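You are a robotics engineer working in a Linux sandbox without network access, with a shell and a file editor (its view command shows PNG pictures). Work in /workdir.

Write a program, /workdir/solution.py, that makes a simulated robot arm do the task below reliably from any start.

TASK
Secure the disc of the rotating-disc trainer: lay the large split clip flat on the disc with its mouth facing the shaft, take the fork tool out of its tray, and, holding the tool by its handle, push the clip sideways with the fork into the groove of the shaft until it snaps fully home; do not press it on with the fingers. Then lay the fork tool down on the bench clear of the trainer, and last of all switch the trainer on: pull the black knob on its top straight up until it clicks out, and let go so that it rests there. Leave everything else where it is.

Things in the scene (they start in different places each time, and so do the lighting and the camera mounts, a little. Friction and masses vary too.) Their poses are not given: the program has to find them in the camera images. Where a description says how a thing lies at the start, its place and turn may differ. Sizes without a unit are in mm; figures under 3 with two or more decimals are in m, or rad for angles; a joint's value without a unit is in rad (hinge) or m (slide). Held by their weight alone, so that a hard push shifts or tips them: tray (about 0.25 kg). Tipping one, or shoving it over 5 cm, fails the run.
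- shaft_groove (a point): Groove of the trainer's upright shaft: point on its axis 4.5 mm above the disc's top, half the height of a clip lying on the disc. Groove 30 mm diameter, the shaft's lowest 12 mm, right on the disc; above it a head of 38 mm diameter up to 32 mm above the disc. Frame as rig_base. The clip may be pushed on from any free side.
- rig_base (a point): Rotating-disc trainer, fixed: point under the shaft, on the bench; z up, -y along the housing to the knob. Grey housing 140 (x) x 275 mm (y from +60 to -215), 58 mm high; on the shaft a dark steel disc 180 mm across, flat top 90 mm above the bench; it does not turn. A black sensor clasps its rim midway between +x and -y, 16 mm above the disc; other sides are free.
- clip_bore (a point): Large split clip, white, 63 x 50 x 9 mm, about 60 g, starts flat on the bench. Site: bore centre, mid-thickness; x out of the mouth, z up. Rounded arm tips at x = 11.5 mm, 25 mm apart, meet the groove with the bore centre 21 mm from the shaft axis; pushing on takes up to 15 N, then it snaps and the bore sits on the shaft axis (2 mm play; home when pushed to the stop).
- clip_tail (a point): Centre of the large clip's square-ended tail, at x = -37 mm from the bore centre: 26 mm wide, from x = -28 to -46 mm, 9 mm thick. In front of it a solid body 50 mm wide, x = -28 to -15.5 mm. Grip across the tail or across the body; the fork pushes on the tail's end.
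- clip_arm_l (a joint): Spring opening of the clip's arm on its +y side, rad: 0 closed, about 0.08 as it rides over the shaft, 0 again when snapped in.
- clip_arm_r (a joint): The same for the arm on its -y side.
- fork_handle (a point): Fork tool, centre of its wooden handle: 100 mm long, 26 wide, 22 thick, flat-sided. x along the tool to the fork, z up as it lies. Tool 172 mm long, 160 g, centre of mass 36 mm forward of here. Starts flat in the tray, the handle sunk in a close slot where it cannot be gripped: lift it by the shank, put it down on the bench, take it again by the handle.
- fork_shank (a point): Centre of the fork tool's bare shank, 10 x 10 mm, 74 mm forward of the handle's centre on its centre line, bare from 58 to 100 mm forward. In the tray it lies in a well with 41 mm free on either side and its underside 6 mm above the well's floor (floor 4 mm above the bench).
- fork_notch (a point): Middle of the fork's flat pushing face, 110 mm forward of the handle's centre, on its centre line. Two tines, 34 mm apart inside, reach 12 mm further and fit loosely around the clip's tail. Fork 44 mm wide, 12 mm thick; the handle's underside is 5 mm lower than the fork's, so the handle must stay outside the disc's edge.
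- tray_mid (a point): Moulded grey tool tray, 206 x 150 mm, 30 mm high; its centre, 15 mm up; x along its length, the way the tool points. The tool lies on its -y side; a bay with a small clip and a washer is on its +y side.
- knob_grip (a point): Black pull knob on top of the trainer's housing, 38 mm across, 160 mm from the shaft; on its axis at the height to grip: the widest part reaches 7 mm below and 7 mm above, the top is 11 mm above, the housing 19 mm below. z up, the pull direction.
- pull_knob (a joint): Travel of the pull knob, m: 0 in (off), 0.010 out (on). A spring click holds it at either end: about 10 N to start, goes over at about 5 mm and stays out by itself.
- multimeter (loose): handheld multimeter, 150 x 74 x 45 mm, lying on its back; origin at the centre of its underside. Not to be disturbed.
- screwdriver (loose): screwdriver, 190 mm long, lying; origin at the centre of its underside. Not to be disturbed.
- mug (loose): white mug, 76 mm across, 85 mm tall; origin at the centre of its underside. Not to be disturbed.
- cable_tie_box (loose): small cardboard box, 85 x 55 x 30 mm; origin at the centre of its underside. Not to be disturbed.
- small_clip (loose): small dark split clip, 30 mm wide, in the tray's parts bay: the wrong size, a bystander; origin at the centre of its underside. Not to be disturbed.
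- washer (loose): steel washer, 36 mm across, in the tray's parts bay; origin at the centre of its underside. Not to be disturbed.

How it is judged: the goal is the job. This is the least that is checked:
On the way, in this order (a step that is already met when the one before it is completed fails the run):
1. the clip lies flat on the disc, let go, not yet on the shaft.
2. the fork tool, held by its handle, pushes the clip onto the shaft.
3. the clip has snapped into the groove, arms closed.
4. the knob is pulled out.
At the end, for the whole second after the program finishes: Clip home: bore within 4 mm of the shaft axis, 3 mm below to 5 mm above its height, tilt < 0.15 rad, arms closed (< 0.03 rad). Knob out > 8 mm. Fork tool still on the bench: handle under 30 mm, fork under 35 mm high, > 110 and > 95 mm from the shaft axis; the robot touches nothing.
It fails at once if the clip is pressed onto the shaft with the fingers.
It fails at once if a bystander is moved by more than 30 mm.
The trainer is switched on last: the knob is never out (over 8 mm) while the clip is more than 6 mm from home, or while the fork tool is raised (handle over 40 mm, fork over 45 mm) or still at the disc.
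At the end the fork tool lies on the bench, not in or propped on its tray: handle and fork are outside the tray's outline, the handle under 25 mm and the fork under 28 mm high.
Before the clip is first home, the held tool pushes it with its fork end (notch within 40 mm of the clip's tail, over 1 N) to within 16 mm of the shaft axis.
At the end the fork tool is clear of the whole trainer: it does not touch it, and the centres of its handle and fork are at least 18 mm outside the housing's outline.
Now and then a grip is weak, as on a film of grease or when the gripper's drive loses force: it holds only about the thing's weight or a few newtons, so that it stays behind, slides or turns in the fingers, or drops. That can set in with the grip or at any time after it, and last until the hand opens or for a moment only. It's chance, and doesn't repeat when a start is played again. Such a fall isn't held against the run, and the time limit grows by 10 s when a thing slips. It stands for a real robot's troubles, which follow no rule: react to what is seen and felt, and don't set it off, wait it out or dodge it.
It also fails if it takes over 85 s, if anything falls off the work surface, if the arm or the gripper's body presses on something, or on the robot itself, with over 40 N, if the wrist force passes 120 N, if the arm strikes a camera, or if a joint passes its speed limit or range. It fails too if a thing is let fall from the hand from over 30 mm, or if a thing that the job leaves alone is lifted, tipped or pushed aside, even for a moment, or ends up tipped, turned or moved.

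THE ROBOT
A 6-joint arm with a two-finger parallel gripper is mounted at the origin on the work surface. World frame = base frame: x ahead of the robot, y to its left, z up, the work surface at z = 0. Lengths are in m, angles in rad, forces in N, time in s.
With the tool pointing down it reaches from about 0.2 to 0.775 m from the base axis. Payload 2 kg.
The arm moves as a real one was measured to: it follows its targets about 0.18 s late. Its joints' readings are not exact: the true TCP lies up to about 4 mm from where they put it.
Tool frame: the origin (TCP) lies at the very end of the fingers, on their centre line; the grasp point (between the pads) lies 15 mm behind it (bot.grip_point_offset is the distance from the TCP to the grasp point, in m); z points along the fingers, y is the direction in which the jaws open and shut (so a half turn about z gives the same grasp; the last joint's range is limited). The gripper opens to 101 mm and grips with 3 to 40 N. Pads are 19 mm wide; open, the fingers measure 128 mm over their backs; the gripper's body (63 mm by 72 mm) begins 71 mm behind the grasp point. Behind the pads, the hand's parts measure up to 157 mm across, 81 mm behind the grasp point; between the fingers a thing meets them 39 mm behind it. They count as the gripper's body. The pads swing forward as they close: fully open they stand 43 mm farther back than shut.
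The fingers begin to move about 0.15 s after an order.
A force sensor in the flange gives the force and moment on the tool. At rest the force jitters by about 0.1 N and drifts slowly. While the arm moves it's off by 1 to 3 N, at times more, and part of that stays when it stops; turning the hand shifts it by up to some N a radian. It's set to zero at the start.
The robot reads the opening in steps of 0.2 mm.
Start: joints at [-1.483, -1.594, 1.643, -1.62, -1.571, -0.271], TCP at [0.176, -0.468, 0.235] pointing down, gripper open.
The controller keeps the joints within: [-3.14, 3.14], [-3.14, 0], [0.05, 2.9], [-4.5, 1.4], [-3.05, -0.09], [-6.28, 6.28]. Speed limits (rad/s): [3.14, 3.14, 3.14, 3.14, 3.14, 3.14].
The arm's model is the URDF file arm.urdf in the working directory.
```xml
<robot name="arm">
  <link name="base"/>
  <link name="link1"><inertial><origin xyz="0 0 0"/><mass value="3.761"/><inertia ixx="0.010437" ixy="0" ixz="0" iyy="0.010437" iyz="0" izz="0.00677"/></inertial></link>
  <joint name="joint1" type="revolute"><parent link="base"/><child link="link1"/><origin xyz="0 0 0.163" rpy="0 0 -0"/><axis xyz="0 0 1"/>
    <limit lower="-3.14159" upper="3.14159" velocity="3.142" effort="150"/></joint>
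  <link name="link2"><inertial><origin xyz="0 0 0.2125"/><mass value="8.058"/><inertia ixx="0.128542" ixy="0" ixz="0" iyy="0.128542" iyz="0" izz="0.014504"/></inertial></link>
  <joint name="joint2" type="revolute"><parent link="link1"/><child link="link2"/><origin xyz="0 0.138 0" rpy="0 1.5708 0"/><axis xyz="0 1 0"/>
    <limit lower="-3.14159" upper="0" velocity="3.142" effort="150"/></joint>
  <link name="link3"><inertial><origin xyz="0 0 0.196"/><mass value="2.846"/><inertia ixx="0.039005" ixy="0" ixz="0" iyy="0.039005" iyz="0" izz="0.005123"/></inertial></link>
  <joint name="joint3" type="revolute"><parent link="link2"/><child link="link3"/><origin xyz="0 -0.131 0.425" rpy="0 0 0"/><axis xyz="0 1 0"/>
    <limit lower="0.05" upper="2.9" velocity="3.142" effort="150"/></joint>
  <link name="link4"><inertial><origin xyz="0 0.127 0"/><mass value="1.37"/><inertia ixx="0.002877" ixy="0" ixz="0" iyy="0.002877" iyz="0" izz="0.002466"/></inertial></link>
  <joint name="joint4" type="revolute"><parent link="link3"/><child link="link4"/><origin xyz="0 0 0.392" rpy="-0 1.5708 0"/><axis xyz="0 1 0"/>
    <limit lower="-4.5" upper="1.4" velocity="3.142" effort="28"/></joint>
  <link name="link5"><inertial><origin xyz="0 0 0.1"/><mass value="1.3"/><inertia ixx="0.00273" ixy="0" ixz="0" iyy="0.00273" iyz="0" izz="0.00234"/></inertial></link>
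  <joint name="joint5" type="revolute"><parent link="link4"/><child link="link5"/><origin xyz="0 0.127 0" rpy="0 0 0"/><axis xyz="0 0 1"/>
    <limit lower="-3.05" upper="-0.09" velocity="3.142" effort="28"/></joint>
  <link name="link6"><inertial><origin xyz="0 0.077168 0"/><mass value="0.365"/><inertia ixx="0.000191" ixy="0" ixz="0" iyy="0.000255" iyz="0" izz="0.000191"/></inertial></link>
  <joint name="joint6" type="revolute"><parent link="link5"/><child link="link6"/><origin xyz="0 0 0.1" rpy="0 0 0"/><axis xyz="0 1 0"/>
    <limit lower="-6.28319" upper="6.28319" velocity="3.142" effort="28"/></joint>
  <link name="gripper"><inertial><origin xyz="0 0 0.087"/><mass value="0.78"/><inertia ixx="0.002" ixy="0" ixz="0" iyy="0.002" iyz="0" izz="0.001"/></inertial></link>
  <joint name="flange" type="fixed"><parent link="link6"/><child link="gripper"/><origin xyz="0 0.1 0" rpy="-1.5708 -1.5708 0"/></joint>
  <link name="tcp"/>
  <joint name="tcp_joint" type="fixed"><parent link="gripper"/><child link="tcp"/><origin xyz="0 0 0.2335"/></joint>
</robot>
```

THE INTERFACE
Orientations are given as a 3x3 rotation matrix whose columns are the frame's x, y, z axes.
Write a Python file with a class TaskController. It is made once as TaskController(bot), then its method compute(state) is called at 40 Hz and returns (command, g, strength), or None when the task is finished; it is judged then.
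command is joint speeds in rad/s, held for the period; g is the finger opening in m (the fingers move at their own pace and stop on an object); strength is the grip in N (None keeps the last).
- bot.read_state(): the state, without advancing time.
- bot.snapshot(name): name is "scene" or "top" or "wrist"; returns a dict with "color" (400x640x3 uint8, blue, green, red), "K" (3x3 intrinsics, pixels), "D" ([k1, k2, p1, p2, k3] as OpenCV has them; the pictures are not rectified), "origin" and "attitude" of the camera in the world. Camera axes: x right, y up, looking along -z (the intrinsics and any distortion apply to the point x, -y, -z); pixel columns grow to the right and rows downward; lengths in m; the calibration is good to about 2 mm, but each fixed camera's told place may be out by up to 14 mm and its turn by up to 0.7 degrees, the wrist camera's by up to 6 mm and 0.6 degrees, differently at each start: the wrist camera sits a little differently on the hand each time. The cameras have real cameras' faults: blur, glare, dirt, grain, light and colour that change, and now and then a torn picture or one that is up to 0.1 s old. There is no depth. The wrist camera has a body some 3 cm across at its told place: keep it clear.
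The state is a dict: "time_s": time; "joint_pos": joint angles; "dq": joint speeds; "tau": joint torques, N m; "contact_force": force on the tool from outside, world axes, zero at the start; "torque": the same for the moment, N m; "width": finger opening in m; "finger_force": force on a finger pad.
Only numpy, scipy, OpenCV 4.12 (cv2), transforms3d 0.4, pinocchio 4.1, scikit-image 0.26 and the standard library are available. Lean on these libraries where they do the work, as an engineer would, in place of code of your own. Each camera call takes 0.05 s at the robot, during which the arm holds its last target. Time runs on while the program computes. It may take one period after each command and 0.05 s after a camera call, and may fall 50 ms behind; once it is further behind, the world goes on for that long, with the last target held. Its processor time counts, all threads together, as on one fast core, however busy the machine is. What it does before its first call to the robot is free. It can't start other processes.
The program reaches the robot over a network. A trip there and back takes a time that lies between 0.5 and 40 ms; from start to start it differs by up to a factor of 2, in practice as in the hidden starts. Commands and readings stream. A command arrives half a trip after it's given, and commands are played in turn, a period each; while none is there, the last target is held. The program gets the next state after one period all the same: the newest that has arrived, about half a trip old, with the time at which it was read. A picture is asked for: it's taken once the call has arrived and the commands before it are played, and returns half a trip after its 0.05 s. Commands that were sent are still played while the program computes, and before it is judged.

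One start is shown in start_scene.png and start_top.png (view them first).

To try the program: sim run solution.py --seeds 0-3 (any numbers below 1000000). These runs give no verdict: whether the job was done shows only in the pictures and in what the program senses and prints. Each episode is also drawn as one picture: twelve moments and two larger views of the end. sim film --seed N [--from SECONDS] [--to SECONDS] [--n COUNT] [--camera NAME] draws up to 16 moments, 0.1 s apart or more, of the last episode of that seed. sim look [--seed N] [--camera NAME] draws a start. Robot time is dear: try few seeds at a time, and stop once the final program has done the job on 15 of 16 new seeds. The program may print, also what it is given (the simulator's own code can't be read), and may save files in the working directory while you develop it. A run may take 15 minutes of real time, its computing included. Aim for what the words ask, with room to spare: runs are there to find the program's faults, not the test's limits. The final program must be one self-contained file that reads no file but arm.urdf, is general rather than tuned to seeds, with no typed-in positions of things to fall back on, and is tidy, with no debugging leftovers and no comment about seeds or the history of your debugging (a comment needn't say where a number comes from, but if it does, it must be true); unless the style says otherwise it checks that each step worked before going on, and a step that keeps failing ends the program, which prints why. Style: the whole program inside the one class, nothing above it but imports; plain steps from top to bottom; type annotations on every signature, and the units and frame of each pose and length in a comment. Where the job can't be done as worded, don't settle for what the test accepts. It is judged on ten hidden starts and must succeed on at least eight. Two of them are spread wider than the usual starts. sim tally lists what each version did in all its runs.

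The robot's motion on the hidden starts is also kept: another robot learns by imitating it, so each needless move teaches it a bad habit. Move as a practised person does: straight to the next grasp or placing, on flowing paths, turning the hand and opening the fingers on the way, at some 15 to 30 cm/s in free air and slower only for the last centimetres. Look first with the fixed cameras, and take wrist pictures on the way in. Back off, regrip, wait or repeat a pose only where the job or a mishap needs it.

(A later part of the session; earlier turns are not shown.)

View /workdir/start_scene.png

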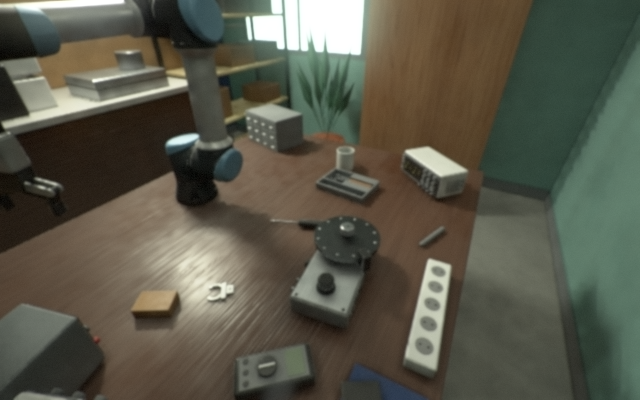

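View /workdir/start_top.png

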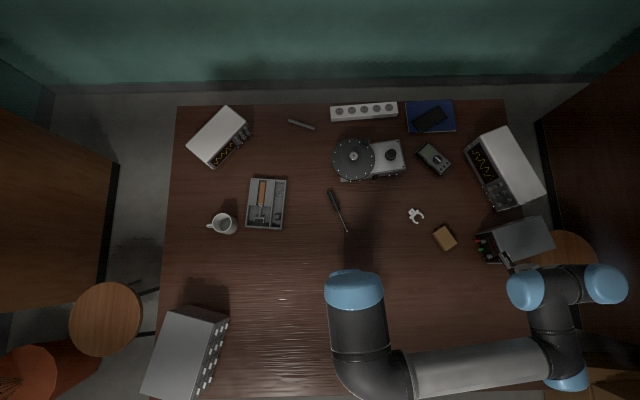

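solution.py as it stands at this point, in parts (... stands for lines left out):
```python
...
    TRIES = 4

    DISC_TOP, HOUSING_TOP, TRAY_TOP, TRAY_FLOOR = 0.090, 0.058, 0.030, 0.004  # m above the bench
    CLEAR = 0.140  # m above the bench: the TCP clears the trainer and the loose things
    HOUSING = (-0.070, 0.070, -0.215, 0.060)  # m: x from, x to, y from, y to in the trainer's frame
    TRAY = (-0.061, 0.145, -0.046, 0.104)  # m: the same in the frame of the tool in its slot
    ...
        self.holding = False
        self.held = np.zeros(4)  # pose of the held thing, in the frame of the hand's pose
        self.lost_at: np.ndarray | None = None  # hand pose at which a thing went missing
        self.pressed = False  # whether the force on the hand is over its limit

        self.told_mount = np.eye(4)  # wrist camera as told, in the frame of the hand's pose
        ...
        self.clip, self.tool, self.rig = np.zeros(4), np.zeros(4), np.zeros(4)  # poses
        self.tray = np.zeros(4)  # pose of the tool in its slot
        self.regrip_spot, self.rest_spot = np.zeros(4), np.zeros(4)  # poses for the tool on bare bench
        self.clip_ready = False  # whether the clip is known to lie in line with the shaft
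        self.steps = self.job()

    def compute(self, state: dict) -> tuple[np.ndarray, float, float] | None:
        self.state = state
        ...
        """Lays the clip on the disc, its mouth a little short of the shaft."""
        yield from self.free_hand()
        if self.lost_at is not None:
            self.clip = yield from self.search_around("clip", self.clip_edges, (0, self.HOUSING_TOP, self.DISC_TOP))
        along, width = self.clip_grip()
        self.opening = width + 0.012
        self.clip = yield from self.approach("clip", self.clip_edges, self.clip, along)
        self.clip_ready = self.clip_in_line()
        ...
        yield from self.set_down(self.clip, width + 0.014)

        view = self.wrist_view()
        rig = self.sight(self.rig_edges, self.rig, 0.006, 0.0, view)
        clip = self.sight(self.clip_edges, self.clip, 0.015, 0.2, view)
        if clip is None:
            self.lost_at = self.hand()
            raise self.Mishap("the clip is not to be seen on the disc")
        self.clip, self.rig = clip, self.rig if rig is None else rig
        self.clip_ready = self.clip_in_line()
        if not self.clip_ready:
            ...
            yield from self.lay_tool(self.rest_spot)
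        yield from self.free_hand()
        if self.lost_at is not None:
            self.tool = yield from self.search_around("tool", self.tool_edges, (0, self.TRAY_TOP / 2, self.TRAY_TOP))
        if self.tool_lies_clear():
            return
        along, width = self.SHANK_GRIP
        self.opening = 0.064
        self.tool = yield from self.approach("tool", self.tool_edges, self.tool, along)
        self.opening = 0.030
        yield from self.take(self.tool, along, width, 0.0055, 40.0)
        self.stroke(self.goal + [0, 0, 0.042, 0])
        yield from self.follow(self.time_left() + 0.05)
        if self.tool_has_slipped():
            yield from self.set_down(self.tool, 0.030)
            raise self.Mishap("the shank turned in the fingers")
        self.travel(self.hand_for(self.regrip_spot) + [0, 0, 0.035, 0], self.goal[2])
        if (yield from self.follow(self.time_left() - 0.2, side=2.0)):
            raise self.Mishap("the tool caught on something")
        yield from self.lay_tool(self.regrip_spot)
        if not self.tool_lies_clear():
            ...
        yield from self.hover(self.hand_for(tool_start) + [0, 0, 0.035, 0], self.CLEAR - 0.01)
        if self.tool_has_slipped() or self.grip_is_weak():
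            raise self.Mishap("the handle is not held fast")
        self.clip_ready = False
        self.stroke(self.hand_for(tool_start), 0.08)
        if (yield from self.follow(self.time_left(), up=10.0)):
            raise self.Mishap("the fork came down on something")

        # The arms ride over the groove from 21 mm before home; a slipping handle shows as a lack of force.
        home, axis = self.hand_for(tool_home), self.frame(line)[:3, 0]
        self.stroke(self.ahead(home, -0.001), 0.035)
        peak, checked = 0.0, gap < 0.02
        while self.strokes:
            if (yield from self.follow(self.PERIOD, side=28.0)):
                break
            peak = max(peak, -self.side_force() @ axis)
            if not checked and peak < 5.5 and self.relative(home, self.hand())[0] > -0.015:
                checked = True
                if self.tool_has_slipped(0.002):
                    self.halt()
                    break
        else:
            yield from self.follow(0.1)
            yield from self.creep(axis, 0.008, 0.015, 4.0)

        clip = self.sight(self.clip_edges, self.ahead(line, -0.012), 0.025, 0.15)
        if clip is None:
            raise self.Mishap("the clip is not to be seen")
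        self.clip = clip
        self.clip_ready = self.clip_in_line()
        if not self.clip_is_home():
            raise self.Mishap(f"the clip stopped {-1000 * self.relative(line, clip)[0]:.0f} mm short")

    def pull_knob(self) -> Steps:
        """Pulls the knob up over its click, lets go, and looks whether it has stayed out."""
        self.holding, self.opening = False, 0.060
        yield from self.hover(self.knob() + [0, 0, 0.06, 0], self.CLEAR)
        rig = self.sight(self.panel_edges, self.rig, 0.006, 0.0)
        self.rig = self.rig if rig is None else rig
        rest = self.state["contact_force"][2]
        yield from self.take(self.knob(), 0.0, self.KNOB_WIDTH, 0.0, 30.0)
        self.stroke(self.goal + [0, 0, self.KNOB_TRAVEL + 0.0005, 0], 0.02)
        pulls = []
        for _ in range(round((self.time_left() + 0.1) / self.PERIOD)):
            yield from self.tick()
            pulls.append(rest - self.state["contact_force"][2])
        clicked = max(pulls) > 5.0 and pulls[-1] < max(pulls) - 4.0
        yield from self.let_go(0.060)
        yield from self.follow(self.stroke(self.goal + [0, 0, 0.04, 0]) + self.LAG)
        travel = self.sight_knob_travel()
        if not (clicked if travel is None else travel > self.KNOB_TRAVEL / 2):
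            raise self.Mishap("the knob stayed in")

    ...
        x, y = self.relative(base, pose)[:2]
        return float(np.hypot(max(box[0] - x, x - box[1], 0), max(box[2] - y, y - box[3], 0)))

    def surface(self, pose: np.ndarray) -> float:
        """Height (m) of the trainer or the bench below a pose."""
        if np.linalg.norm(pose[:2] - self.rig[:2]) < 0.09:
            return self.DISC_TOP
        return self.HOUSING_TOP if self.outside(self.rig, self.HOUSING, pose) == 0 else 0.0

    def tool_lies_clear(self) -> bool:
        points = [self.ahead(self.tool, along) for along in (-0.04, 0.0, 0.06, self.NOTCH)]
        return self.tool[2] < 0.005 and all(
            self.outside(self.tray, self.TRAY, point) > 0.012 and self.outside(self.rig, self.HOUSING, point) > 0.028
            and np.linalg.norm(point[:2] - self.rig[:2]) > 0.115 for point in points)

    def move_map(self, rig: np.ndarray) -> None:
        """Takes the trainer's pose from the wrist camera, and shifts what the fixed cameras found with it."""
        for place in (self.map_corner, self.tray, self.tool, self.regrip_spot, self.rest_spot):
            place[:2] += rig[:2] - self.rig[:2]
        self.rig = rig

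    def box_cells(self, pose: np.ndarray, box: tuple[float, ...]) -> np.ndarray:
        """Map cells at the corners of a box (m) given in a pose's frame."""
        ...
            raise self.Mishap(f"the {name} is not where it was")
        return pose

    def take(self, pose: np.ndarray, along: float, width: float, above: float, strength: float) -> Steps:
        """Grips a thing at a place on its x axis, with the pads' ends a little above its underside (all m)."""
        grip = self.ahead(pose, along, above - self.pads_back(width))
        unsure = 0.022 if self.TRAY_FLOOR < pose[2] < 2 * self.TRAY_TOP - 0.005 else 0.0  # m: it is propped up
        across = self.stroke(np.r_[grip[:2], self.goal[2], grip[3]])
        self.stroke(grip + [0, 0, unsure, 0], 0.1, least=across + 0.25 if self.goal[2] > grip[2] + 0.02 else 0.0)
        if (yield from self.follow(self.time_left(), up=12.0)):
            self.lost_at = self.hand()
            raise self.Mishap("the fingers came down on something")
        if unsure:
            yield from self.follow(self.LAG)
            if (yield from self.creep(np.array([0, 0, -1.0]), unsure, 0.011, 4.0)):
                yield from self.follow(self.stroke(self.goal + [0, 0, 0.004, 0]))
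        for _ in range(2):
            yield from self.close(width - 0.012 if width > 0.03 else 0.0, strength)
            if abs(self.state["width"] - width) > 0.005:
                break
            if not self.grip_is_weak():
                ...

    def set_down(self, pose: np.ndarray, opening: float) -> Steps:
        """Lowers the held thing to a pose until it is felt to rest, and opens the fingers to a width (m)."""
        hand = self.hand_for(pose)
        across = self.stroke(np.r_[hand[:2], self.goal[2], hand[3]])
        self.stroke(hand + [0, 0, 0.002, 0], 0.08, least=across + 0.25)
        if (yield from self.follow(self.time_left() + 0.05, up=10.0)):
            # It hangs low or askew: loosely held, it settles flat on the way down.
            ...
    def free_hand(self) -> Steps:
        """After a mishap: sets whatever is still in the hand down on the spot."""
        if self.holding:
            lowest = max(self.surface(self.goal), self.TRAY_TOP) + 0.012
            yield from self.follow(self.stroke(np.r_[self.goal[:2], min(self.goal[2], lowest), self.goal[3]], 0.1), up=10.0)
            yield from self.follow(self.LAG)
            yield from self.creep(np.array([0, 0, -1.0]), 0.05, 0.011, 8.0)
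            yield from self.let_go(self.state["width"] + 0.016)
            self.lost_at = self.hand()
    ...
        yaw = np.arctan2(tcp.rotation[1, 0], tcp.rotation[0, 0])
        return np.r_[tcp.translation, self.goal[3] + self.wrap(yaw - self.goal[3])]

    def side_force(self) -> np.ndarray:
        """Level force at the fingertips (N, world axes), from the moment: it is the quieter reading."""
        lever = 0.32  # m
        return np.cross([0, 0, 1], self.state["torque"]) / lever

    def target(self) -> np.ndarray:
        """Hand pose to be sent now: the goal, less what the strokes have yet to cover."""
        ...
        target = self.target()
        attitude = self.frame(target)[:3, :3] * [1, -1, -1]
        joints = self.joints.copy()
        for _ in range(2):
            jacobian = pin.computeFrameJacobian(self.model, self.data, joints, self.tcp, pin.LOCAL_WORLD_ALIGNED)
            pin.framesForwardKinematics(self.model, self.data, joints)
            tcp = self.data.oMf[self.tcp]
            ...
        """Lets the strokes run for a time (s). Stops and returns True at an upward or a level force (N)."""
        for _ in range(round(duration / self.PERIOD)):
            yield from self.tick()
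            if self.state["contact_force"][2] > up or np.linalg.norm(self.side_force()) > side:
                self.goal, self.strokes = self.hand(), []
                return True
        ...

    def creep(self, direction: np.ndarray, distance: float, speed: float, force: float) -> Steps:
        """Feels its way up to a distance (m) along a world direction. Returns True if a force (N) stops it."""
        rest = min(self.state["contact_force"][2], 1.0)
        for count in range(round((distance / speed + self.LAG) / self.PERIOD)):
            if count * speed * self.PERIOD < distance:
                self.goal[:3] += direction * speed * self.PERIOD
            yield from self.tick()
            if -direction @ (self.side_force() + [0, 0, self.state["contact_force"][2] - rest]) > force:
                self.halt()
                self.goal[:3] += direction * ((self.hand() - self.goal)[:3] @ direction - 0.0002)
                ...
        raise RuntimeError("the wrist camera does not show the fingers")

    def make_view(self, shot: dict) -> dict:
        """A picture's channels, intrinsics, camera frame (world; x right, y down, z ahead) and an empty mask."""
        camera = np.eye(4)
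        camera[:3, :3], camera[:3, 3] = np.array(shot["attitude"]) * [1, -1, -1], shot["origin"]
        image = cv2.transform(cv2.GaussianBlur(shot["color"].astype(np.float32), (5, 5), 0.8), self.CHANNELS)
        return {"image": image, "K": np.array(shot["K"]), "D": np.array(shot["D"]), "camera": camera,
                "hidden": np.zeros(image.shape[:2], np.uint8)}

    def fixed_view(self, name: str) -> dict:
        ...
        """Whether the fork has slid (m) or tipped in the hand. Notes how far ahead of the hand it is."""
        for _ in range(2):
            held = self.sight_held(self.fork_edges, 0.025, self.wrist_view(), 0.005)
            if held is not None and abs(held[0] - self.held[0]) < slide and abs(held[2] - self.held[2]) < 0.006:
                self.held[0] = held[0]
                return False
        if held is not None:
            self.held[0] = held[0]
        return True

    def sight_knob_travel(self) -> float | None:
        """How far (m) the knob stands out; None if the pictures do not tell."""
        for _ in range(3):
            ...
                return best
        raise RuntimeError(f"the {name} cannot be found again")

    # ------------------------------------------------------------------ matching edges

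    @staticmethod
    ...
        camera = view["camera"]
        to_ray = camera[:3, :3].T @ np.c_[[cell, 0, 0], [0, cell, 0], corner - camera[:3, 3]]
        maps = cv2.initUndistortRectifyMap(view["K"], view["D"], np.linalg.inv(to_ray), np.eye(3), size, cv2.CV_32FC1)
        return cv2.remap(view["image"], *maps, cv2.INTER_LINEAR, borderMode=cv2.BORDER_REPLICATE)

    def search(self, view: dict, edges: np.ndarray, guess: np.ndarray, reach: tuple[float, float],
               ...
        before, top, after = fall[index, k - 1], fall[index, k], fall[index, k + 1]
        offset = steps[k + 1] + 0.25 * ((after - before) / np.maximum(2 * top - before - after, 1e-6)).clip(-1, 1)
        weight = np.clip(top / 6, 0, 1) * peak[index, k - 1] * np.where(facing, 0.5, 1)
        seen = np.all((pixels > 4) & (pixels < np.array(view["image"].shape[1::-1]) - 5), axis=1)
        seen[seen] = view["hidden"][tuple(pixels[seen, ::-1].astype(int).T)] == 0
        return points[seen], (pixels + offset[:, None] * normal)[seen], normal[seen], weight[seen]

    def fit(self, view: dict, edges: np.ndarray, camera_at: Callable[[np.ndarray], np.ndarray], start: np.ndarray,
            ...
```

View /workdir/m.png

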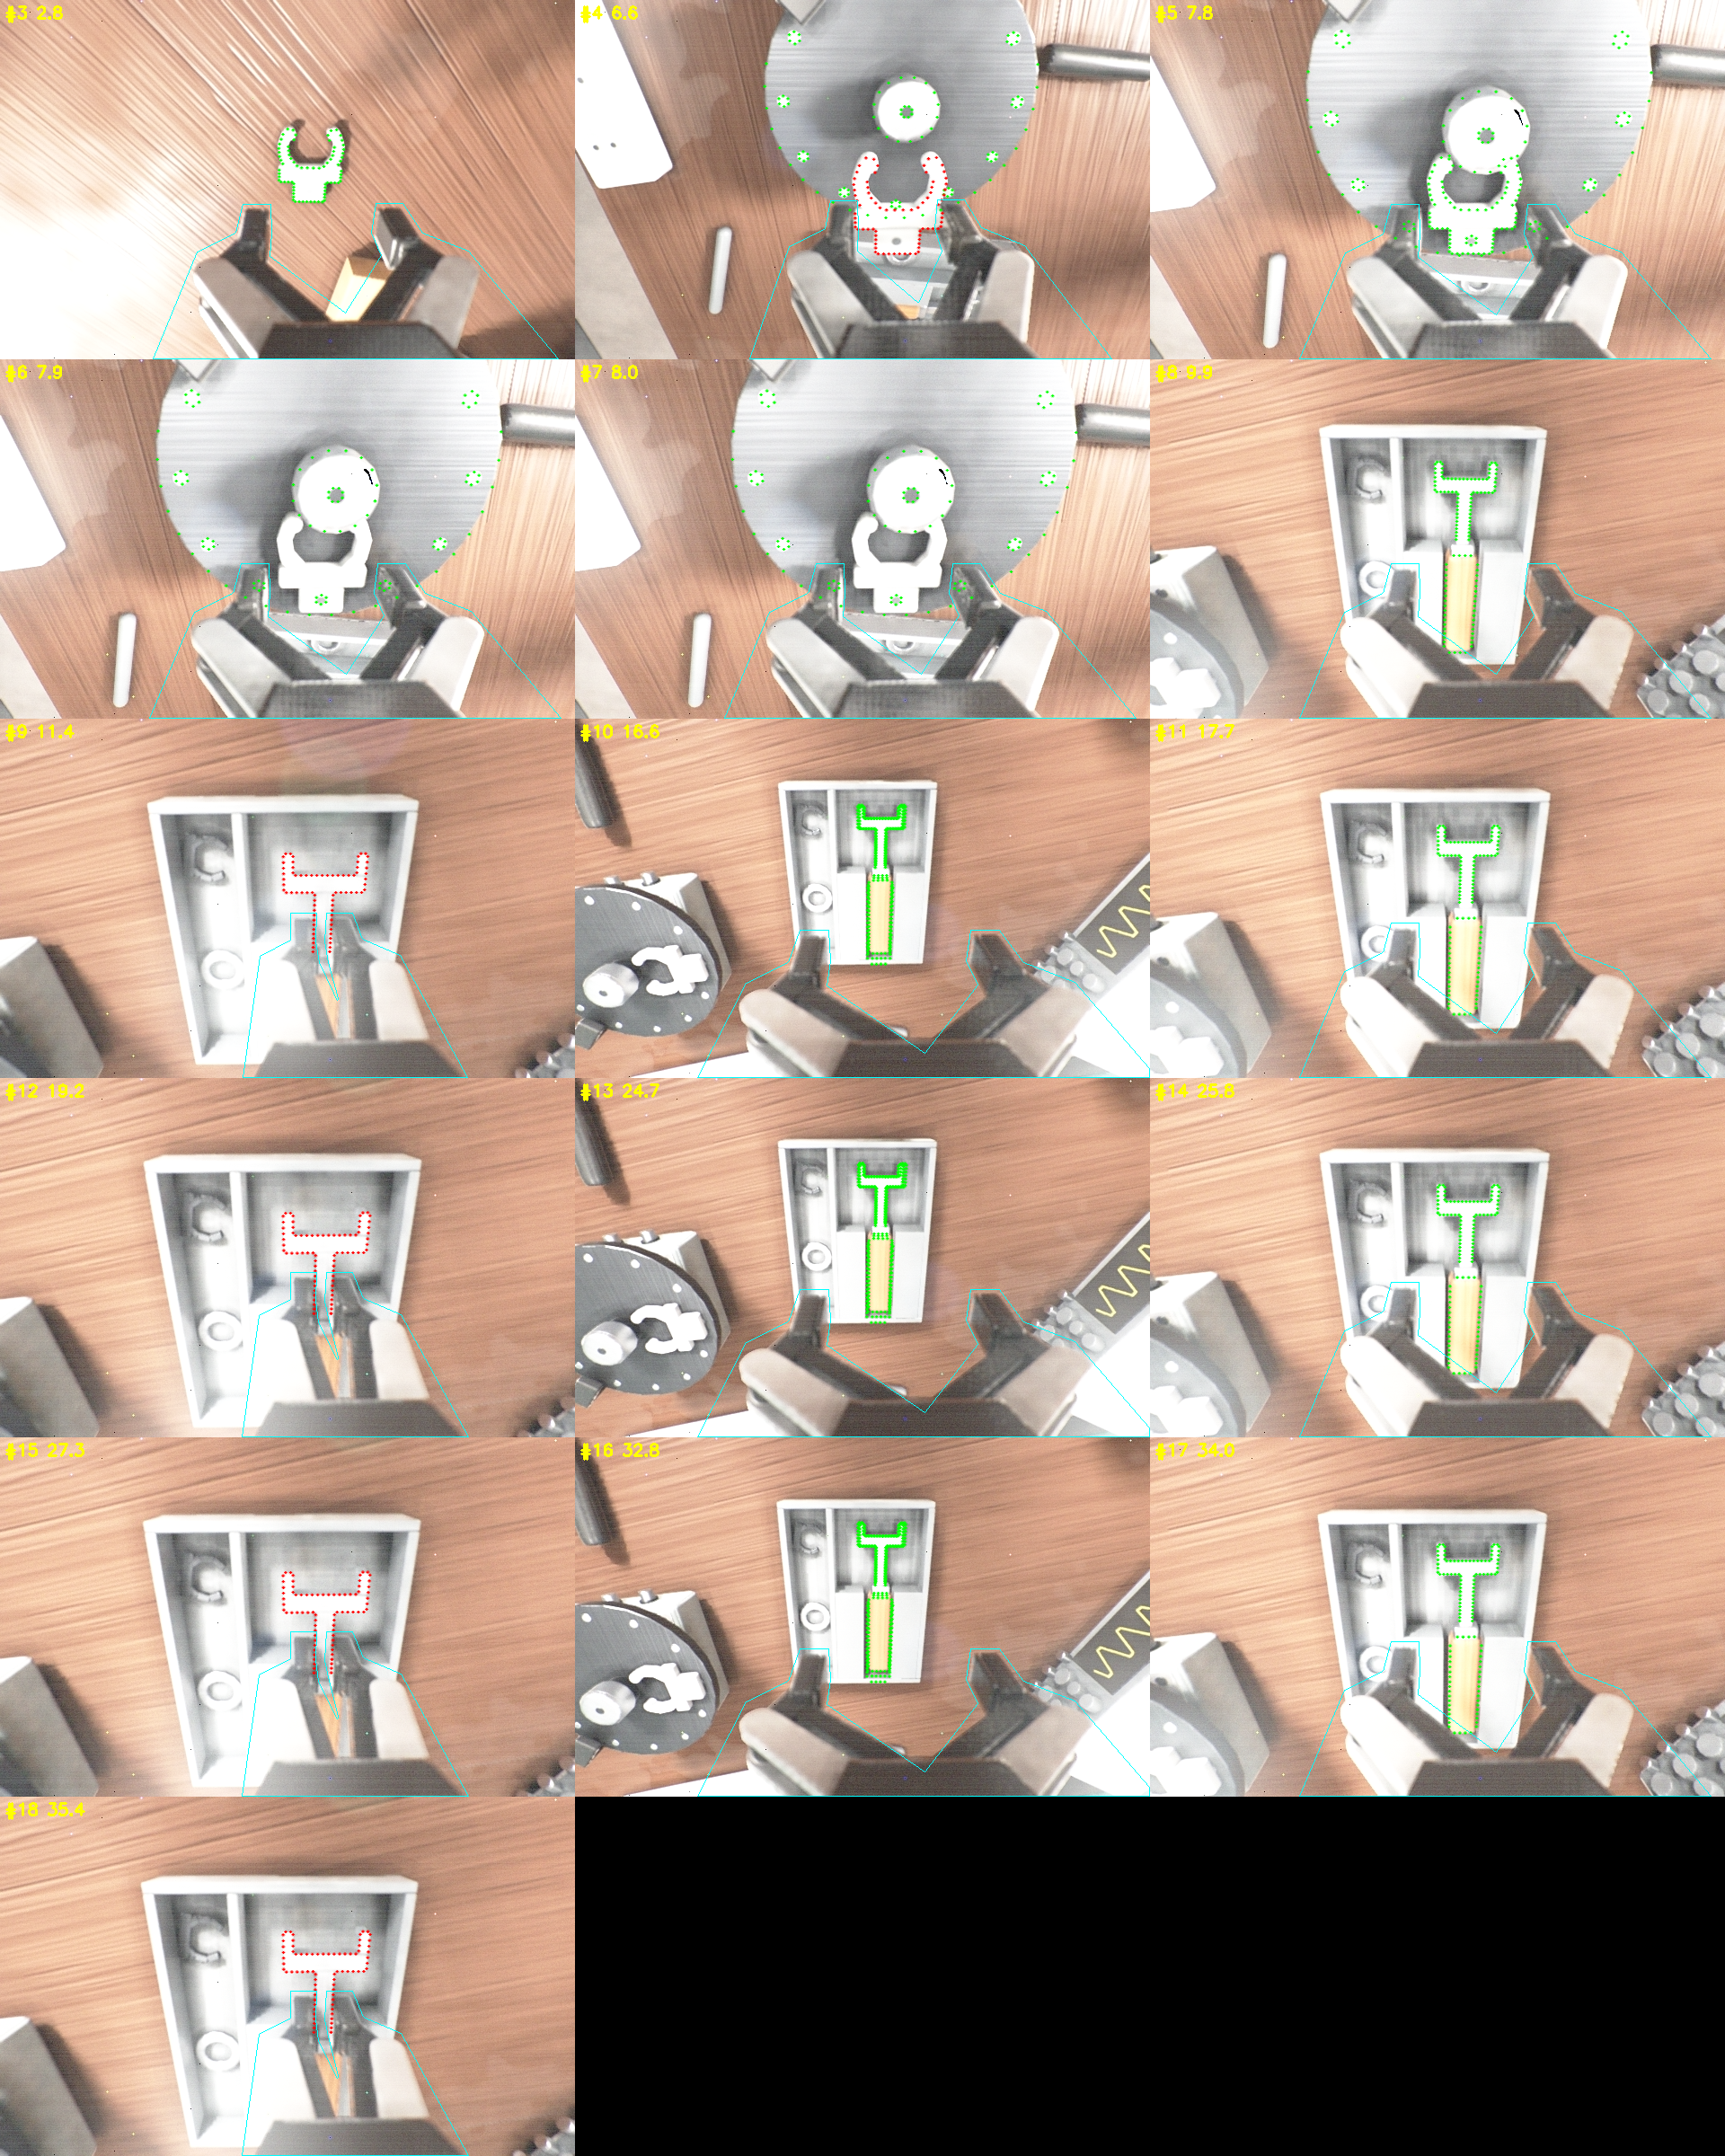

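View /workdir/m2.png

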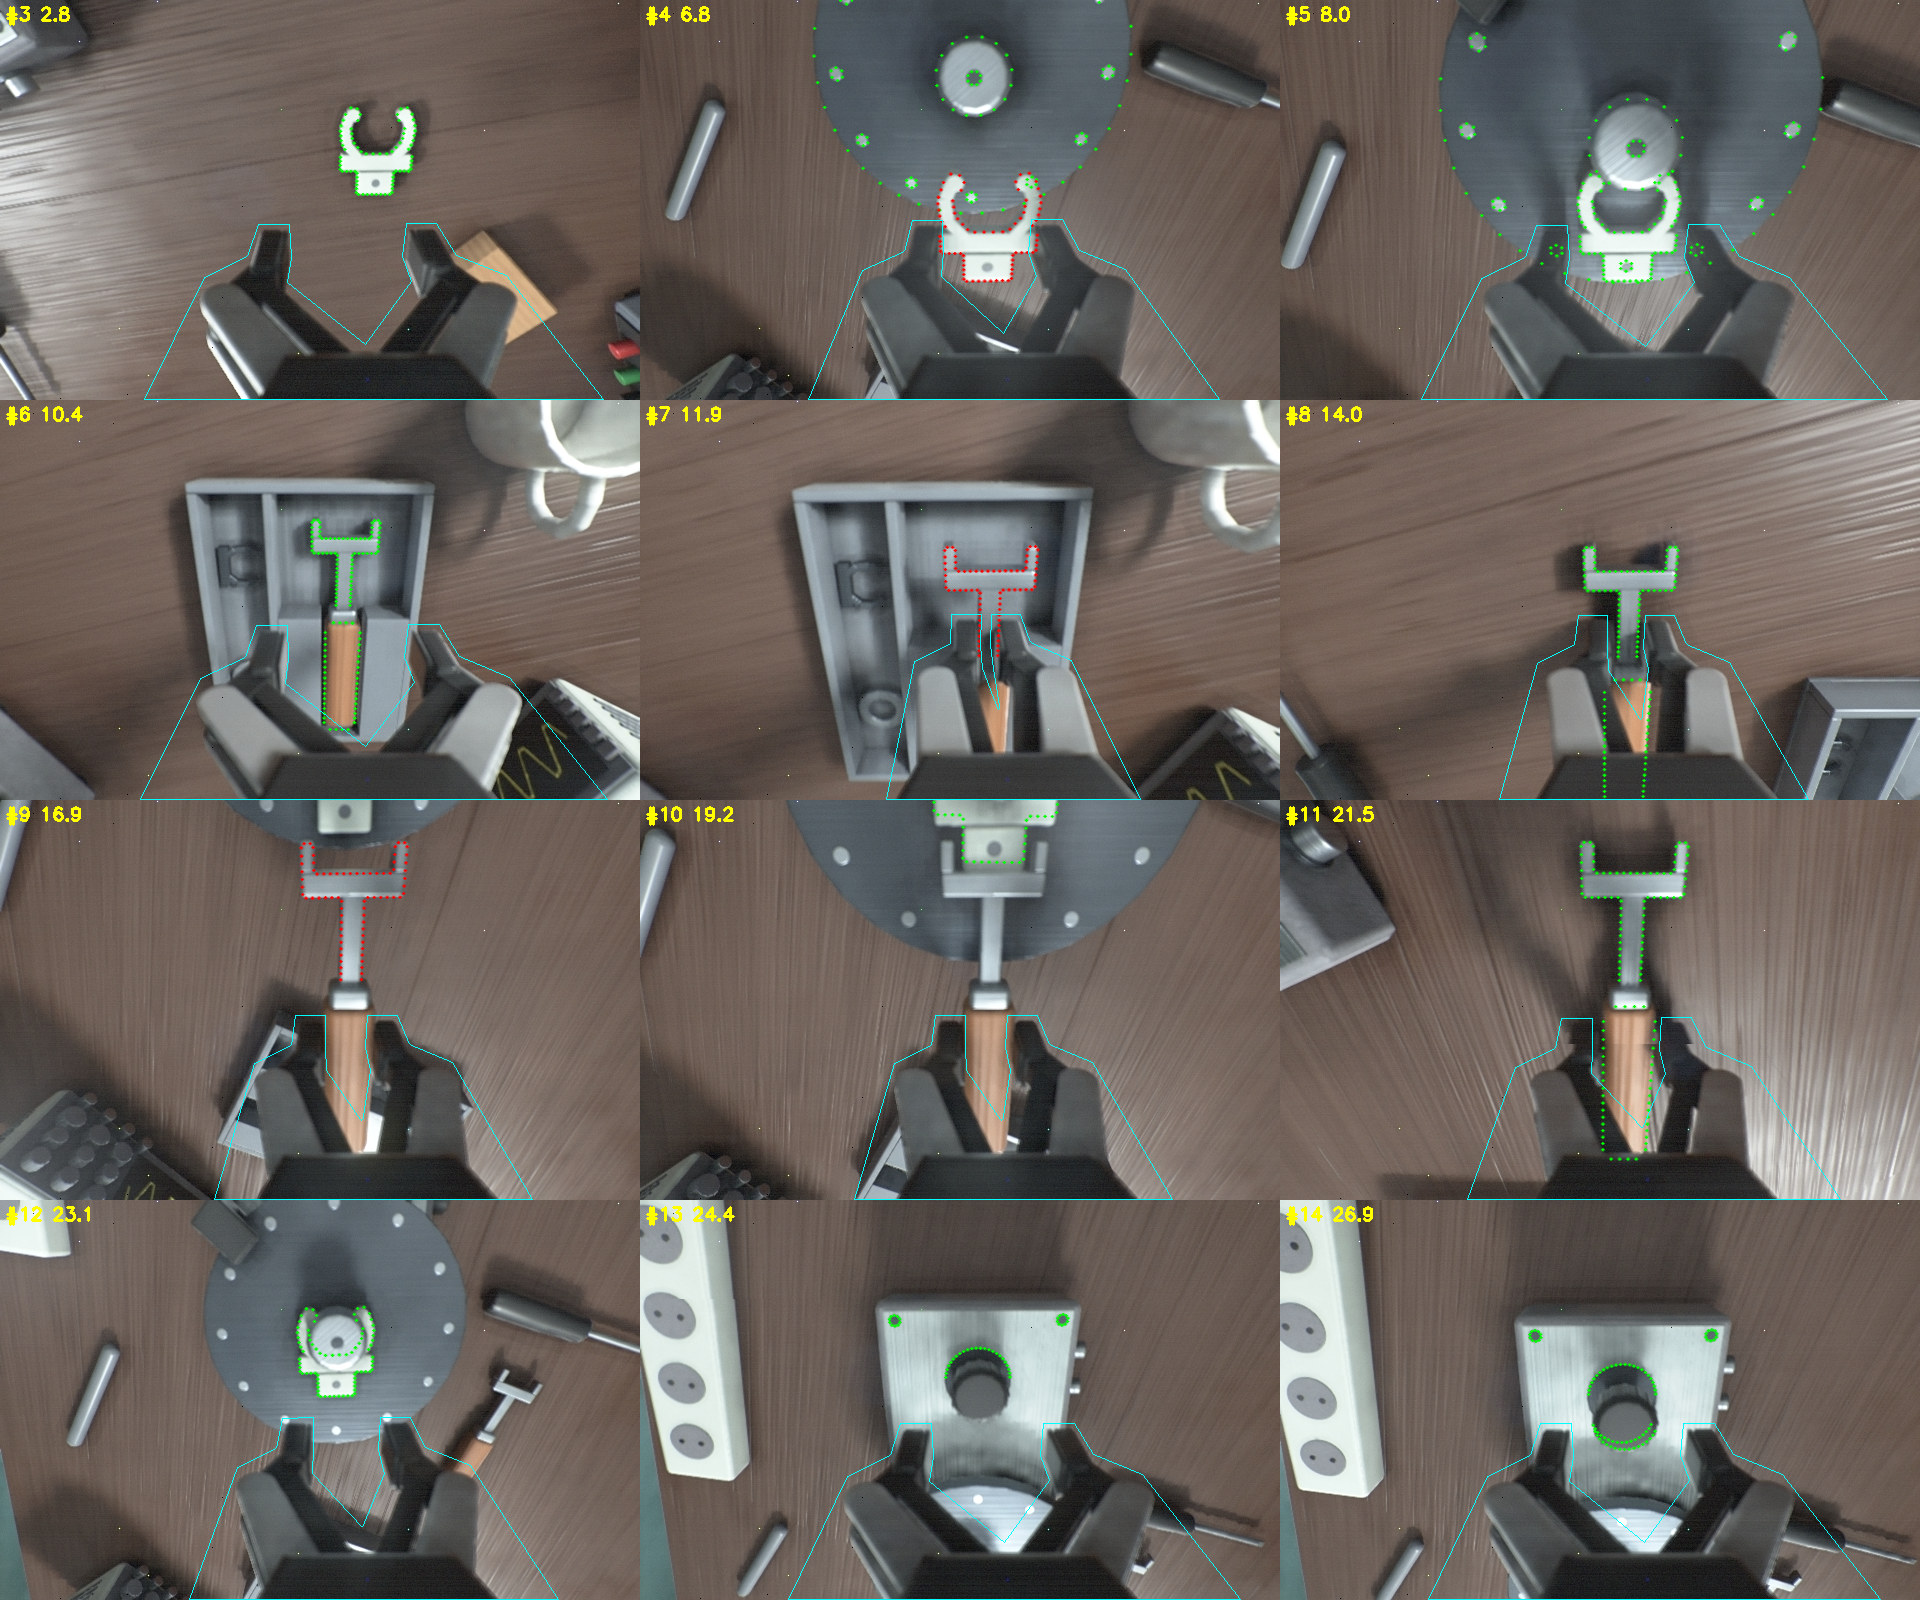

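```bash
cd /workdir; python - <<'E'
from ed import sub
s=open('solution.py').read()
a=s.index("        # The arms ride over the groove"); b=s.index("    def pull_knob")
old_push=s[a:b]
a=s.index("    def sight_knob_travel"); b=s.index("    # ------------------------------------------------------------------ matching edges")
old_look=s[a:b]
sub((old_push,'''        home, axis = self.hand_for(tool_home), self.frame(line)[:3, 0]
        self.stroke(self.ahead(home, -0.001), 0.035)
        stopped, resisted = False, gap < 0.02
        while self.strokes and not stopped:
            stopped = yield from self.follow(self.PERIOD, side=28.0)
            resisted = resisted or -self.felt() @ axis > 6.0
            if not resisted and self.relative(home, self.hand())[0] > -0.015:  # the arms should be spreading by now
                resisted = True
                if self.tool_has_slipped(0.002):
                    self.halt()
                    self.clip, self.clip_ready = self.ahead(line, -0.021), True
                    raise self.Mishap("the handle slides in the fingers")
        if not stopped:
            yield from self.follow(0.1)
            stopped = yield from self.creep(axis, 0.008, 0.015, 4.0)
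        self.tool_has_slipped()
        short = -self.relative(self.hand_for(tool_home), self.hand())[0]  # m
        if not stopped or abs(short) > 0.0045:
            self.clip = self.ahead(line, -max(short, 0.0))
            raise self.Mishap("the fork did not feel the clip's stop where it should be")
        self.clip = line

'''),
(old_look,'''    def sight_knob_out(self) -> bool | None:
        """Whether the knob stands out; None if the pictures do not tell."""
        for _ in range(3):
            view = self.wrist_view()
            rig, panel_quality = self.refine(view, self.panel_edges, self.rig)
            for travel in (self.KNOB_TRAVEL, 0.0):
                knob, quality = self.refine(view, self.knob_edges, rig + [0, 0, travel, 0], 0.003, 0.0003)
                if min(quality, panel_quality) > 0.6:
                    return bool(knob[2] - rig[2] > 0.7 * self.KNOB_TRAVEL)
        return None

    def search_around(self, name: str, edges: np.ndarray, heights: tuple[float, ...],
                      height_at: Callable[[np.ndarray], float]) -> Steps:
        """Looks from higher up for a thing that went missing. Where it lies decides its height (m)."""
        self.opening = 0.08
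        for along in (0.0, -0.1, 0.1):
            self.travel(np.r_[self.ahead(self.lost_at, along)[:2], 0.18, self.lost_at[3]], 0.18)
            yield from self.follow(self.time_left() + self.LAG)
            view = self.wrist_view()
            best, best_quality = None, 0.4
            for height in heights:
                middle = np.r_[self.goal[:2], height, 0]
                pose, _ = self.search(view, edges[::2], middle, (0.18, 0.18), np.pi, 0.003)
                pose[2] = height_at(pose)
                pose, _ = self.search(view, edges, pose, (0.015, 0.015), 0.12, 0.0015)
                pose, quality = self.refine(view, edges, pose)
                if quality > best_quality:
                    best, best_quality = pose, quality
            if best is not None:
                self.lost_at = None
                return best
        raise RuntimeError(f"the {name} cannot be found again")

'''),
('''        travel = self.sight_knob_travel()
        if not (clicked if travel is None else travel > self.KNOB_TRAVEL / 2):''','''        out = self.sight_knob_out()
        if not (clicked if out is None else out):'''),
('''        rest = self.state["contact_force"][2]
        yield from self.take(self.knob()''','''        yield from self.take(self.knob()'''),
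('pulls.append(rest - self.state["contact_force"][2])','pulls.append(-self.felt()[2])'),
('''            self.clip = yield from self.search_around("clip", self.clip_edges, (0, self.HOUSING_TOP, self.DISC_TOP))
''','''            self.clip = yield from self.search_around(
                "clip", self.clip_edges, (0.0, self.HOUSING_TOP, self.DISC_TOP), self.clip_height)
'''),
('''(0, self.TRAY_TOP / 2, self.TRAY_TOP))''','''(0.0, self.PROPPED), self.tool_height)'''),
('''    CLEAR = 0.140''','''    PROPPED = 0.015  # m above the bench: first guess for a tool that lies on something
    CLEAR = 0.140'''),
('''        rig = self.sight(self.rig_edges, self.rig, 0.006, 0.0, view)
        clip = self.sight(self.clip_edges, self.clip, 0.015, 0.2, view)
''','''        rig, quality = self.refine(view, self.rig_edges, self.rig)
        self.rig = rig if quality > 0.36 else self.rig
        clip = self.sight(self.clip_edges, self.clip, 0.015, 0.2, view)
'''),
('self.clip, self.rig = clip, self.rig if rig is None else rig','self.clip = clip'),
('''        self.opening = 0.030
        yield from self.take(self.tool, along, width, 0.0055, 40.0)
        self.stroke(self.goal + [0, 0, 0.042, 0])
        yield from self.follow(self.time_left() + 0.05)
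''','''        self.opening = 0.030
        if self.tool[2] == self.PROPPED:
            self.tool, _ = self.refine(self.wrist_view(), self.fork_edges, self.tool, 0.015)
            yield from self.take(self.tool, along + 0.005, width, 0.003, 40.0, feel=0.02)
        else:
            self.tray = self.tool.copy() if self.tool[2] == self.TRAY_FLOOR else self.tray
            yield from self.take(self.tool, along, width, 0.0055, 40.0)
        self.stroke(self.goal + [0, 0, 0.042, 0])
        yield from self.follow(self.time_left() + 0.05)
'''),
('''        self.travel(self.hand_for(self.regrip_spot)''','''        self.tare()
        self.travel(self.hand_for(self.regrip_spot)'''),
('''    def surface(self, pose: np.ndarray) -> float:
        """Height (m) of the trainer or the bench below a pose."""
        if np.linalg.norm(pose[:2] - self.rig[:2]) < 0.09:
            return self.DISC_TOP
        return self.HOUSING_TOP if self.outside(self.rig, self.HOUSING, pose) == 0 else 0.0
''','''    def surface(self, pose: np.ndarray) -> float:
        """Height (m) of the trainer, the tray or the bench below a pose."""
        if np.linalg.norm(pose[:2] - self.rig[:2]) < 0.09:
            return self.DISC_TOP
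        if self.outside(self.rig, self.HOUSING, pose) == 0:
            return self.HOUSING_TOP
        return self.TRAY_TOP if self.outside(self.tray, self.TRAY, pose) == 0 else 0.0

    def clip_height(self, clip: np.ndarray) -> float:
        return self.surface(self.ahead(clip, self.BODY_GRIP[0]))

    def tool_height(self, tool: np.ndarray) -> float:
        """Height (m) at which the tool rests: in its slot, propped on something, or on the bench."""
        if np.all(np.abs(self.relative(self.tray, tool)) < [0.012, 0.006, np.inf, 0.07]):
            return self.TRAY_FLOOR
        propped = any(self.surface(self.ahead(tool, along)) > 0 for along in (-0.045, 0.0, 0.06, self.NOTCH))
        return self.PROPPED if propped else 0.0
'''),
('''        return self.tool[2] < 0.005 and all(
            self.outside(self.tray, self.TRAY, point) > 0.012 and self.outside(self.rig, self.HOUSING, point) > 0.028
            and np.linalg.norm(point[:2] - self.rig[:2]) > 0.115 for point in points)''','''        return all(self.outside(self.tray, self.TRAY, point) > 0.012
                   and self.outside(self.rig, self.HOUSING, point) > 0.028
                   and np.linalg.norm(point[:2] - self.rig[:2]) > 0.115 for point in points)'''),
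('''    def take(self, pose: np.ndarray, along: float, width: float, above: float, strength: float) -> Steps:
        """Grips a thing at a place on its x axis, with the pads' ends a little above its underside (all m)."""
        grip = self.ahead(pose, along, above - self.pads_back(width))
        unsure = 0.022 if self.TRAY_FLOOR < pose[2] < 2 * self.TRAY_TOP - 0.005 else 0.0  # m: it is propped up
''','''    def take(self, pose: np.ndarray, along: float, width: float, above: float, strength: float,
             feel: float = 0.0) -> Steps:
        """Grips a thing at a place along its x axis, with the pads' ends a little above its underside.

        Lengths are in m. Where it is not known what lies below, the hand feels its way over the last part.
        """
        grip = self.ahead(pose, along, above - self.pads_back(width))
        self.tare()
'''),
('grip + [0, 0, unsure, 0]','grip + [0, 0, feel, 0]'),('        if unsure:\n','        if feel:\n'),('-1.0]), unsure, 0.011','-1.0]), feel, 0.011'),
('''        hand = self.hand_for(pose)
''','''        hand = self.hand_for(pose)
        self.tare()
'''),
('''        self.clip_ready = False
        self.stroke(''','''        self.clip_ready = False
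        self.tare()
        self.stroke('''),
('''            lowest = max(self.surface(self.goal), self.TRAY_TOP) + 0.012
            yield from self.follow(self.stroke(np.r_[self.goal[:2], min(self.goal[2], lowest), self.goal[3]], 0.1), up=10.0)
            yield from self.follow(self.LAG)
''','''            drop = max(self.goal[2] - max(self.surface(self.goal), self.TRAY_TOP) - 0.012, 0.0)  # m
            yield from self.follow(self.stroke(self.goal - [0, 0, drop, 0], 0.1) + self.LAG, up=10.0)
'''),
('''    def side_force(self) -> np.ndarray:
        """Level force at the fingertips (N, world axes), from the moment: it is the quieter reading."""
        lever = 0.32  # m
        return np.cross([0, 0, 1], self.state["torque"]) / lever
''','''    def felt(self) -> np.ndarray:
        """Force on the fingertips since the last tare (N, world axes). The moment gives its level part best."""
        lever = 0.32  # m
        moment = self.state["torque"]
        return np.array([-moment[1] / lever, moment[0] / lever, self.state["contact_force"][2]]) - self.force_zero

    def tare(self) -> None:
        self.force_zero += self.felt()
'''),
('''        self.pressed = False ''','''        self.force_zero = np.zeros(3)  # N, world axes: what the sensor reads with the hand in free air
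        self.pressed = False '''),
('''if self.state["contact_force"][2] > up or np.linalg.norm(self.side_force()) > side:''','''if self.felt()[2] > up or np.linalg.norm(self.felt()[:2]) > side:'''),
('''rest = min(self.state["contact_force"][2], 1.0)''','''rest = min(-direction @ self.felt(), 1.5)  # N'''),
('''if -direction @ (self.side_force() + [0, 0, self.state["contact_force"][2] - rest]) > force:''','''if -direction @ self.felt() > rest + force:'''),
('''abs(held[0] - self.held[0]) < slide and abs(held[2] - self.held[2]) < 0.006:
                self.held[0] = held[0]
                return False
        if held is not None:
            self.held[0] = held[0]
        return True''','''abs(held[0] - x) < slide and -0.011 < held[2] - z < 0.006:
                return False
        return True'''),
('''        for _ in range(2):
            held = self.sight_held(self.fork_edges, 0.025, self.wrist_view(), 0.005)
''','''        x, _, z, _ = self.held
        for _ in range(2):
            held = self.sight_held(self.fork_edges, 0.025, self.wrist_view(), 0.005)
            self.held[0] = x if held is None else held[0]
'''),
('''        return cv2.remap(view["image"], *maps, cv2.INTER_LINEAR, borderMode=cv2.BORDER_REPLICATE)''','''        return cv2.remap(view["image"], *maps, cv2.INTER_LINEAR, borderMode=cv2.BORDER_REPLICATE)'''),
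('''        return {"image": image, "K": np.array(shot["K"]), "D": np.array(shot["D"]), "camera": camera,
                "hidden": np.zeros(image.shape[:2], np.uint8)}''','''        hidden = np.ones(image.shape[:2], np.uint8)
        hidden[4:-4, 4:-4] = 0
        return {"image": image, "hidden": hidden, "K": np.array(shot["K"]), "D": np.array(shot["D"]), "camera": camera}'''),
('''channels, intrinsics, camera frame (world; x right, y down, z ahead) and an empty mask."""''','''channels, mask of pixels to ignore, intrinsics, and camera (world; x right, y down, z ahead)."""'''),
('''        seen = np.all((pixels > 4) & (pixels < np.array(view["image"].shape[1::-1]) - 5), axis=1)
        seen[seen] = view["hidden"][tuple(pixels[seen, ::-1].astype(int).T)] == 0
''','''        column, row = pixels.clip(0, np.array(view["hidden"].shape[::-1]) - 1).astype(int).T
        seen = view["hidden"][row, column] == 0
'''),
)
E
cat >> devtail.py <<'E'
    def creep(s,d,*a):
        h=s.hand(); r=yield from super().creep(d,*a)
        if VERB: print(f" creep {d} {r} moved {(s.hand()-h)[:3]@d*1000:.1f}")
        return r
    def move_map(s,rig):
        if VERB: print(' zerr',Base.refine(s,s.lastview,s.rig_edges,rig,.005)[0][2]*1000)
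        super().move_map(rig)
    def wrist_view(s):
        s.lastview=super().wrist_view(); return s.lastview
E
./dev.sh 0,4,5,6
```

```text
seed 0: ran (27.22 s, 0.62 s of it while the program computed)
  peaks (forces smoothed over 0.04 s; joint_speed as a share of its limit): {'wrist_N': 23.59, 'joint_speed': 0.74}
  printed:
    LOG 0001
     2.8 #3 ['clip_edges']  q=0.83 [ 365.8 -253.     0.   815. ] 
     6.6 #4 ['rig_edges']  q=0.60 [ 630.9  -18.     0.  -100.8] 
     zerr 0.6085060174565192
     6.6 #4 ['clip_edges'] hand q=0.84 [23.2  0.3  4.7  4.6] [22.   0.   4.7  0. ]
     creep [ 0.  0. -1.] True moved 11.8
     7.8 #5 ['rig_edges']  q=0.50 [ 630.3  -17.6    0.  -106.6] 
     7.8 #5 ['clip_edges']  q=0.71 [  634.8    17.3    90.  -1680.3] 
     9.8 #6 ['tool_edges']  q=0.96 [ 659.3  234.1    4.  2918.2] 
     11.3 #7 ['fork_edges'] hand q=0.91 [-70.8   0.6  -5.8   2.7] [-71.   0.  -5.   0.]
     creep [ 0.  0. -1.] True moved 13.3
     13.0 #8 ['tool_edges']  q=0.99 [ 605.1  387.8    0.  3133.4] 
     15.7 #9 ['fork_edges'] hand q=0.87 [-25.4   0.5   0.8   1.6] [-25.    0.   -2.7   0. ]
     creep [-0.1 -1.   0. ] True moved 3.4
     18.1 #10 ['fork_edges'] hand q=0.82 [-25.5   0.6   0.2   1.2] [-25.4   0.   -2.7   0. ]
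     creep [ 0.  0. -1.] True moved 16.0
     20.6 #11 ['tool_edges']  q=0.69 [  417.2   228.4     0.  -1697.1] 
     23.4 #12 ['panel_edges']  q=0.80 [ 632.2  -18.1    0.  -102.7] 
     25.9 #13 ['panel_edges']  q=0.84 [ 632.   -18.     0.  -102.9] 
     25.9 #13 ['knob_edges']  q=0.88 [ 631.9  -17.9   11.7 -105.4] 
    Done at 25.9 s.
seed 4: ran (27.08 s, 0.54 s of it while the program computed)
  peaks (forces smoothed over 0.04 s; joint_speed as a share of its limit): {'wrist_N': 13.58, 'joint_speed': 0.67}
  printed:
    LOG 5298
     3.1 #3 ['clip_edges']  q=0.82 [  505.3  -307.2     0.  -1422.9] 
     6.6 #4 ['rig_edges']  q=0.77 [644.    4.5   0.  -81. ] 
     zerr 0.6654269066045702
     6.6 #4 ['clip_edges'] hand q=0.83 [22.7 -0.3  4.7 -1.9] [22.   0.   4.7  0. ]
     creep [ 0.  0. -1.] True moved 9.1
     7.8 #5 ['rig_edges']  q=0.73 [643.6   4.5   0.  -80.1] 
     7.8 #5 ['clip_edges']  q=0.76 [  646.7    39.9    90.  -1657.3] 
     10.2 #6 ['tool_edges']  q=0.93 [ 569.5  388.4    4.  2848.8] 
     11.7 #7 ['fork_edges'] hand q=0.83 [-71.8   0.2 -10.4  -0.1] [-71.   0.  -5.   0.]
     creep [ 0.  0. -1.] True moved 12.5
     13.7 #8 ['tool_edges']  q=0.90 [ 554.7  184.4    0.  3057.8] 
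     16.2 #9 ['fork_edges'] hand q=0.83 [-25.9  -0.   -3.3  -3.5] [-25.    0.   -2.7   0. ]
     creep [-0.1 -1.   0. ] True moved 2.7
     18.6 #10 ['fork_edges'] hand q=0.92 [-25.6  -0.   -3.3  -2.3] [-25.9   0.   -2.7   0. ]
     creep [ 0.  0. -1.] True moved 15.7
     20.9 #11 ['tool_edges']  q=0.87 [  477.3   185.      0.  -1667.8] 
     23.3 #12 ['panel_edges']  q=1.00 [645.    3.9   0.  -80.3] 
     25.8 #13 ['panel_edges']  q=0.98 [644.9   3.8   0.  -80.7] 
     25.8 #13 ['knob_edges']  q=0.88 [644.9   3.9  13.8 -80.5] 
    Done at 25.8 s.
seed 5: ran (27.48 s, 0.62 s of it while the program computed)
  peaks (forces smoothed over 0.04 s; joint_speed as a share of its limit): {'wrist_N': 13.69, 'joint_speed': 0.67}
  printed:
    LOG 6708
     2.8 #3 ['clip_edges']  q=0.78 [ 444.6 -355.2    0.  -913.7] 
     6.8 #4 ['rig_edges']  q=0.73 [637.5  31.3   0.  -14.3] 
     zerr 0.5449218845504272
     6.8 #4 ['clip_edges'] hand q=0.84 [22.3  0.   4.7  5.6] [22.   0.   4.7  0. ]
     creep [ 0.  0. -1.] True moved 12.0
     7.9 #5 ['rig_edges']  q=0.72 [637.3  31.3   0.  -14.3] 
     7.9 #5 ['clip_edges']  q=0.83 [  638.3    66.6    90.  -1580.6] 
     10.5 #6 ['tool_edges']  q=0.88 [ 500.7  425.     4.  2949.7] 
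     12.0 #7 ['fork_edges'] hand q=0.63 [-69.7   0.4  -3.2  -7.5] [-71.   0.  -5.   0.]
     creep [ 0.  0. -1.] True moved 13.3
     14.1 #8 ['tool_edges']  q=0.91 [ 498.9  219.3    0.  3162.6] 
     16.7 #9 ['fork_edges'] hand q=0.99 [-25.6   0.   -2.9  -3.5] [-25.    0.   -2.7   0. ]
     creep [-0. -1.  0.] True moved 2.9
     19.0 #10 ['fork_edges'] hand q=0.99 [-25.7  -0.   -3.9  -2.6] [-25.6   0.   -2.7   0. ]
     creep [ 0.  0. -1.] True moved 16.7
     21.3 #11 ['tool_edges']  q=0.83 [  468.4   179.5     0.  -1601.9] 
     23.7 #12 ['panel_edges']  q=1.00 [639.5  30.7   0.  -13.6] 
     26.1 #13 ['panel_edges']  q=1.00 [639.2  30.8   0.  -12.9] 
     26.1 #13 ['knob_edges']  q=0.82 [639.3  30.8  13.9 -12.6] 
    Done at 26.1 s.
seed 6: ran (26.69 s, 0.38 s of it while the program computed)
  peaks (forces smoothed over 0.04 s; joint_speed as a share of its limit): {'wrist_N': 13.58, 'joint_speed': 0.71}
  printed:
    LOG 0337
     3.1 #3 ['clip_edges']  q=0.80 [ 374.  -225.     0.  2792.8] 
     6.5 #4 ['rig_edges']  q=0.67 [625.7 -11.    0.   22. ] 
     zerr 1.51737553926577
     6.5 #4 ['clip_edges'] hand q=0.79 [22.5 -0.3  4.7 -1. ] [22.   0.   4.7  0. ]
     creep [ 0.  0. -1.] True moved 10.6
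     7.6 #5 ['rig_edges']  q=0.59 [625.  -10.7   0.   22. ] 
     7.6 #5 ['clip_edges']  q=0.70 [  624.9    24.3    90.  -1554.2] 
     10.2 #6 ['tool_edges']  q=0.95 [  447.6   396.1     4.  -2833.4] 
     11.7 #7 ['fork_edges'] hand q=0.78 [-71.3  -0.9  -8.2   9.7] [-71.   0.  -5.   0.]
     creep [ 0.  0. -1.] True moved 11.9
     13.7 #8 ['tool_edges']  q=0.89 [  535.3   210.3     0.  -2827.8] 
     16.1 #9 ['fork_edges'] hand q=0.91 [-25.5  -0.   -2.1  -0.3] [-25.    0.   -2.7   0. ]
     creep [ 0. -1.  0.] True moved 3.1
     18.4 #10 ['fork_edges'] hand q=0.99 [-25.8  -0.1  -2.7   0.3] [-25.5   0.   -2.7   0. ]
     creep [ 0.  0. -1.] True moved 9.8
     20.3 #11 ['tool_edges']  q=0.82 [  626.5   251.3     0.  -1534.2] 
     23.0 #12 ['panel_edges']  q=0.98 [626.9 -11.3   0.   21. ] 
     25.4 #13 ['panel_edges']  q=0.91 [626.5 -11.1   0.   22.3] 
     25.4 #13 ['knob_edges']  q=1.00 [626.4 -11.1  14.8  22. ] 
    Done at 25.4 s.
seed 0 drawn, picture: /workdir/pics/film_36_0.png
seed 4 drawn, picture: /workdir/pics/film_36_4.png
seed 5 drawn, picture: /workdir/pics/film_36_5.png
seed 6 drawn, picture: /workdir/pics/film_36_6.png
4 run
```

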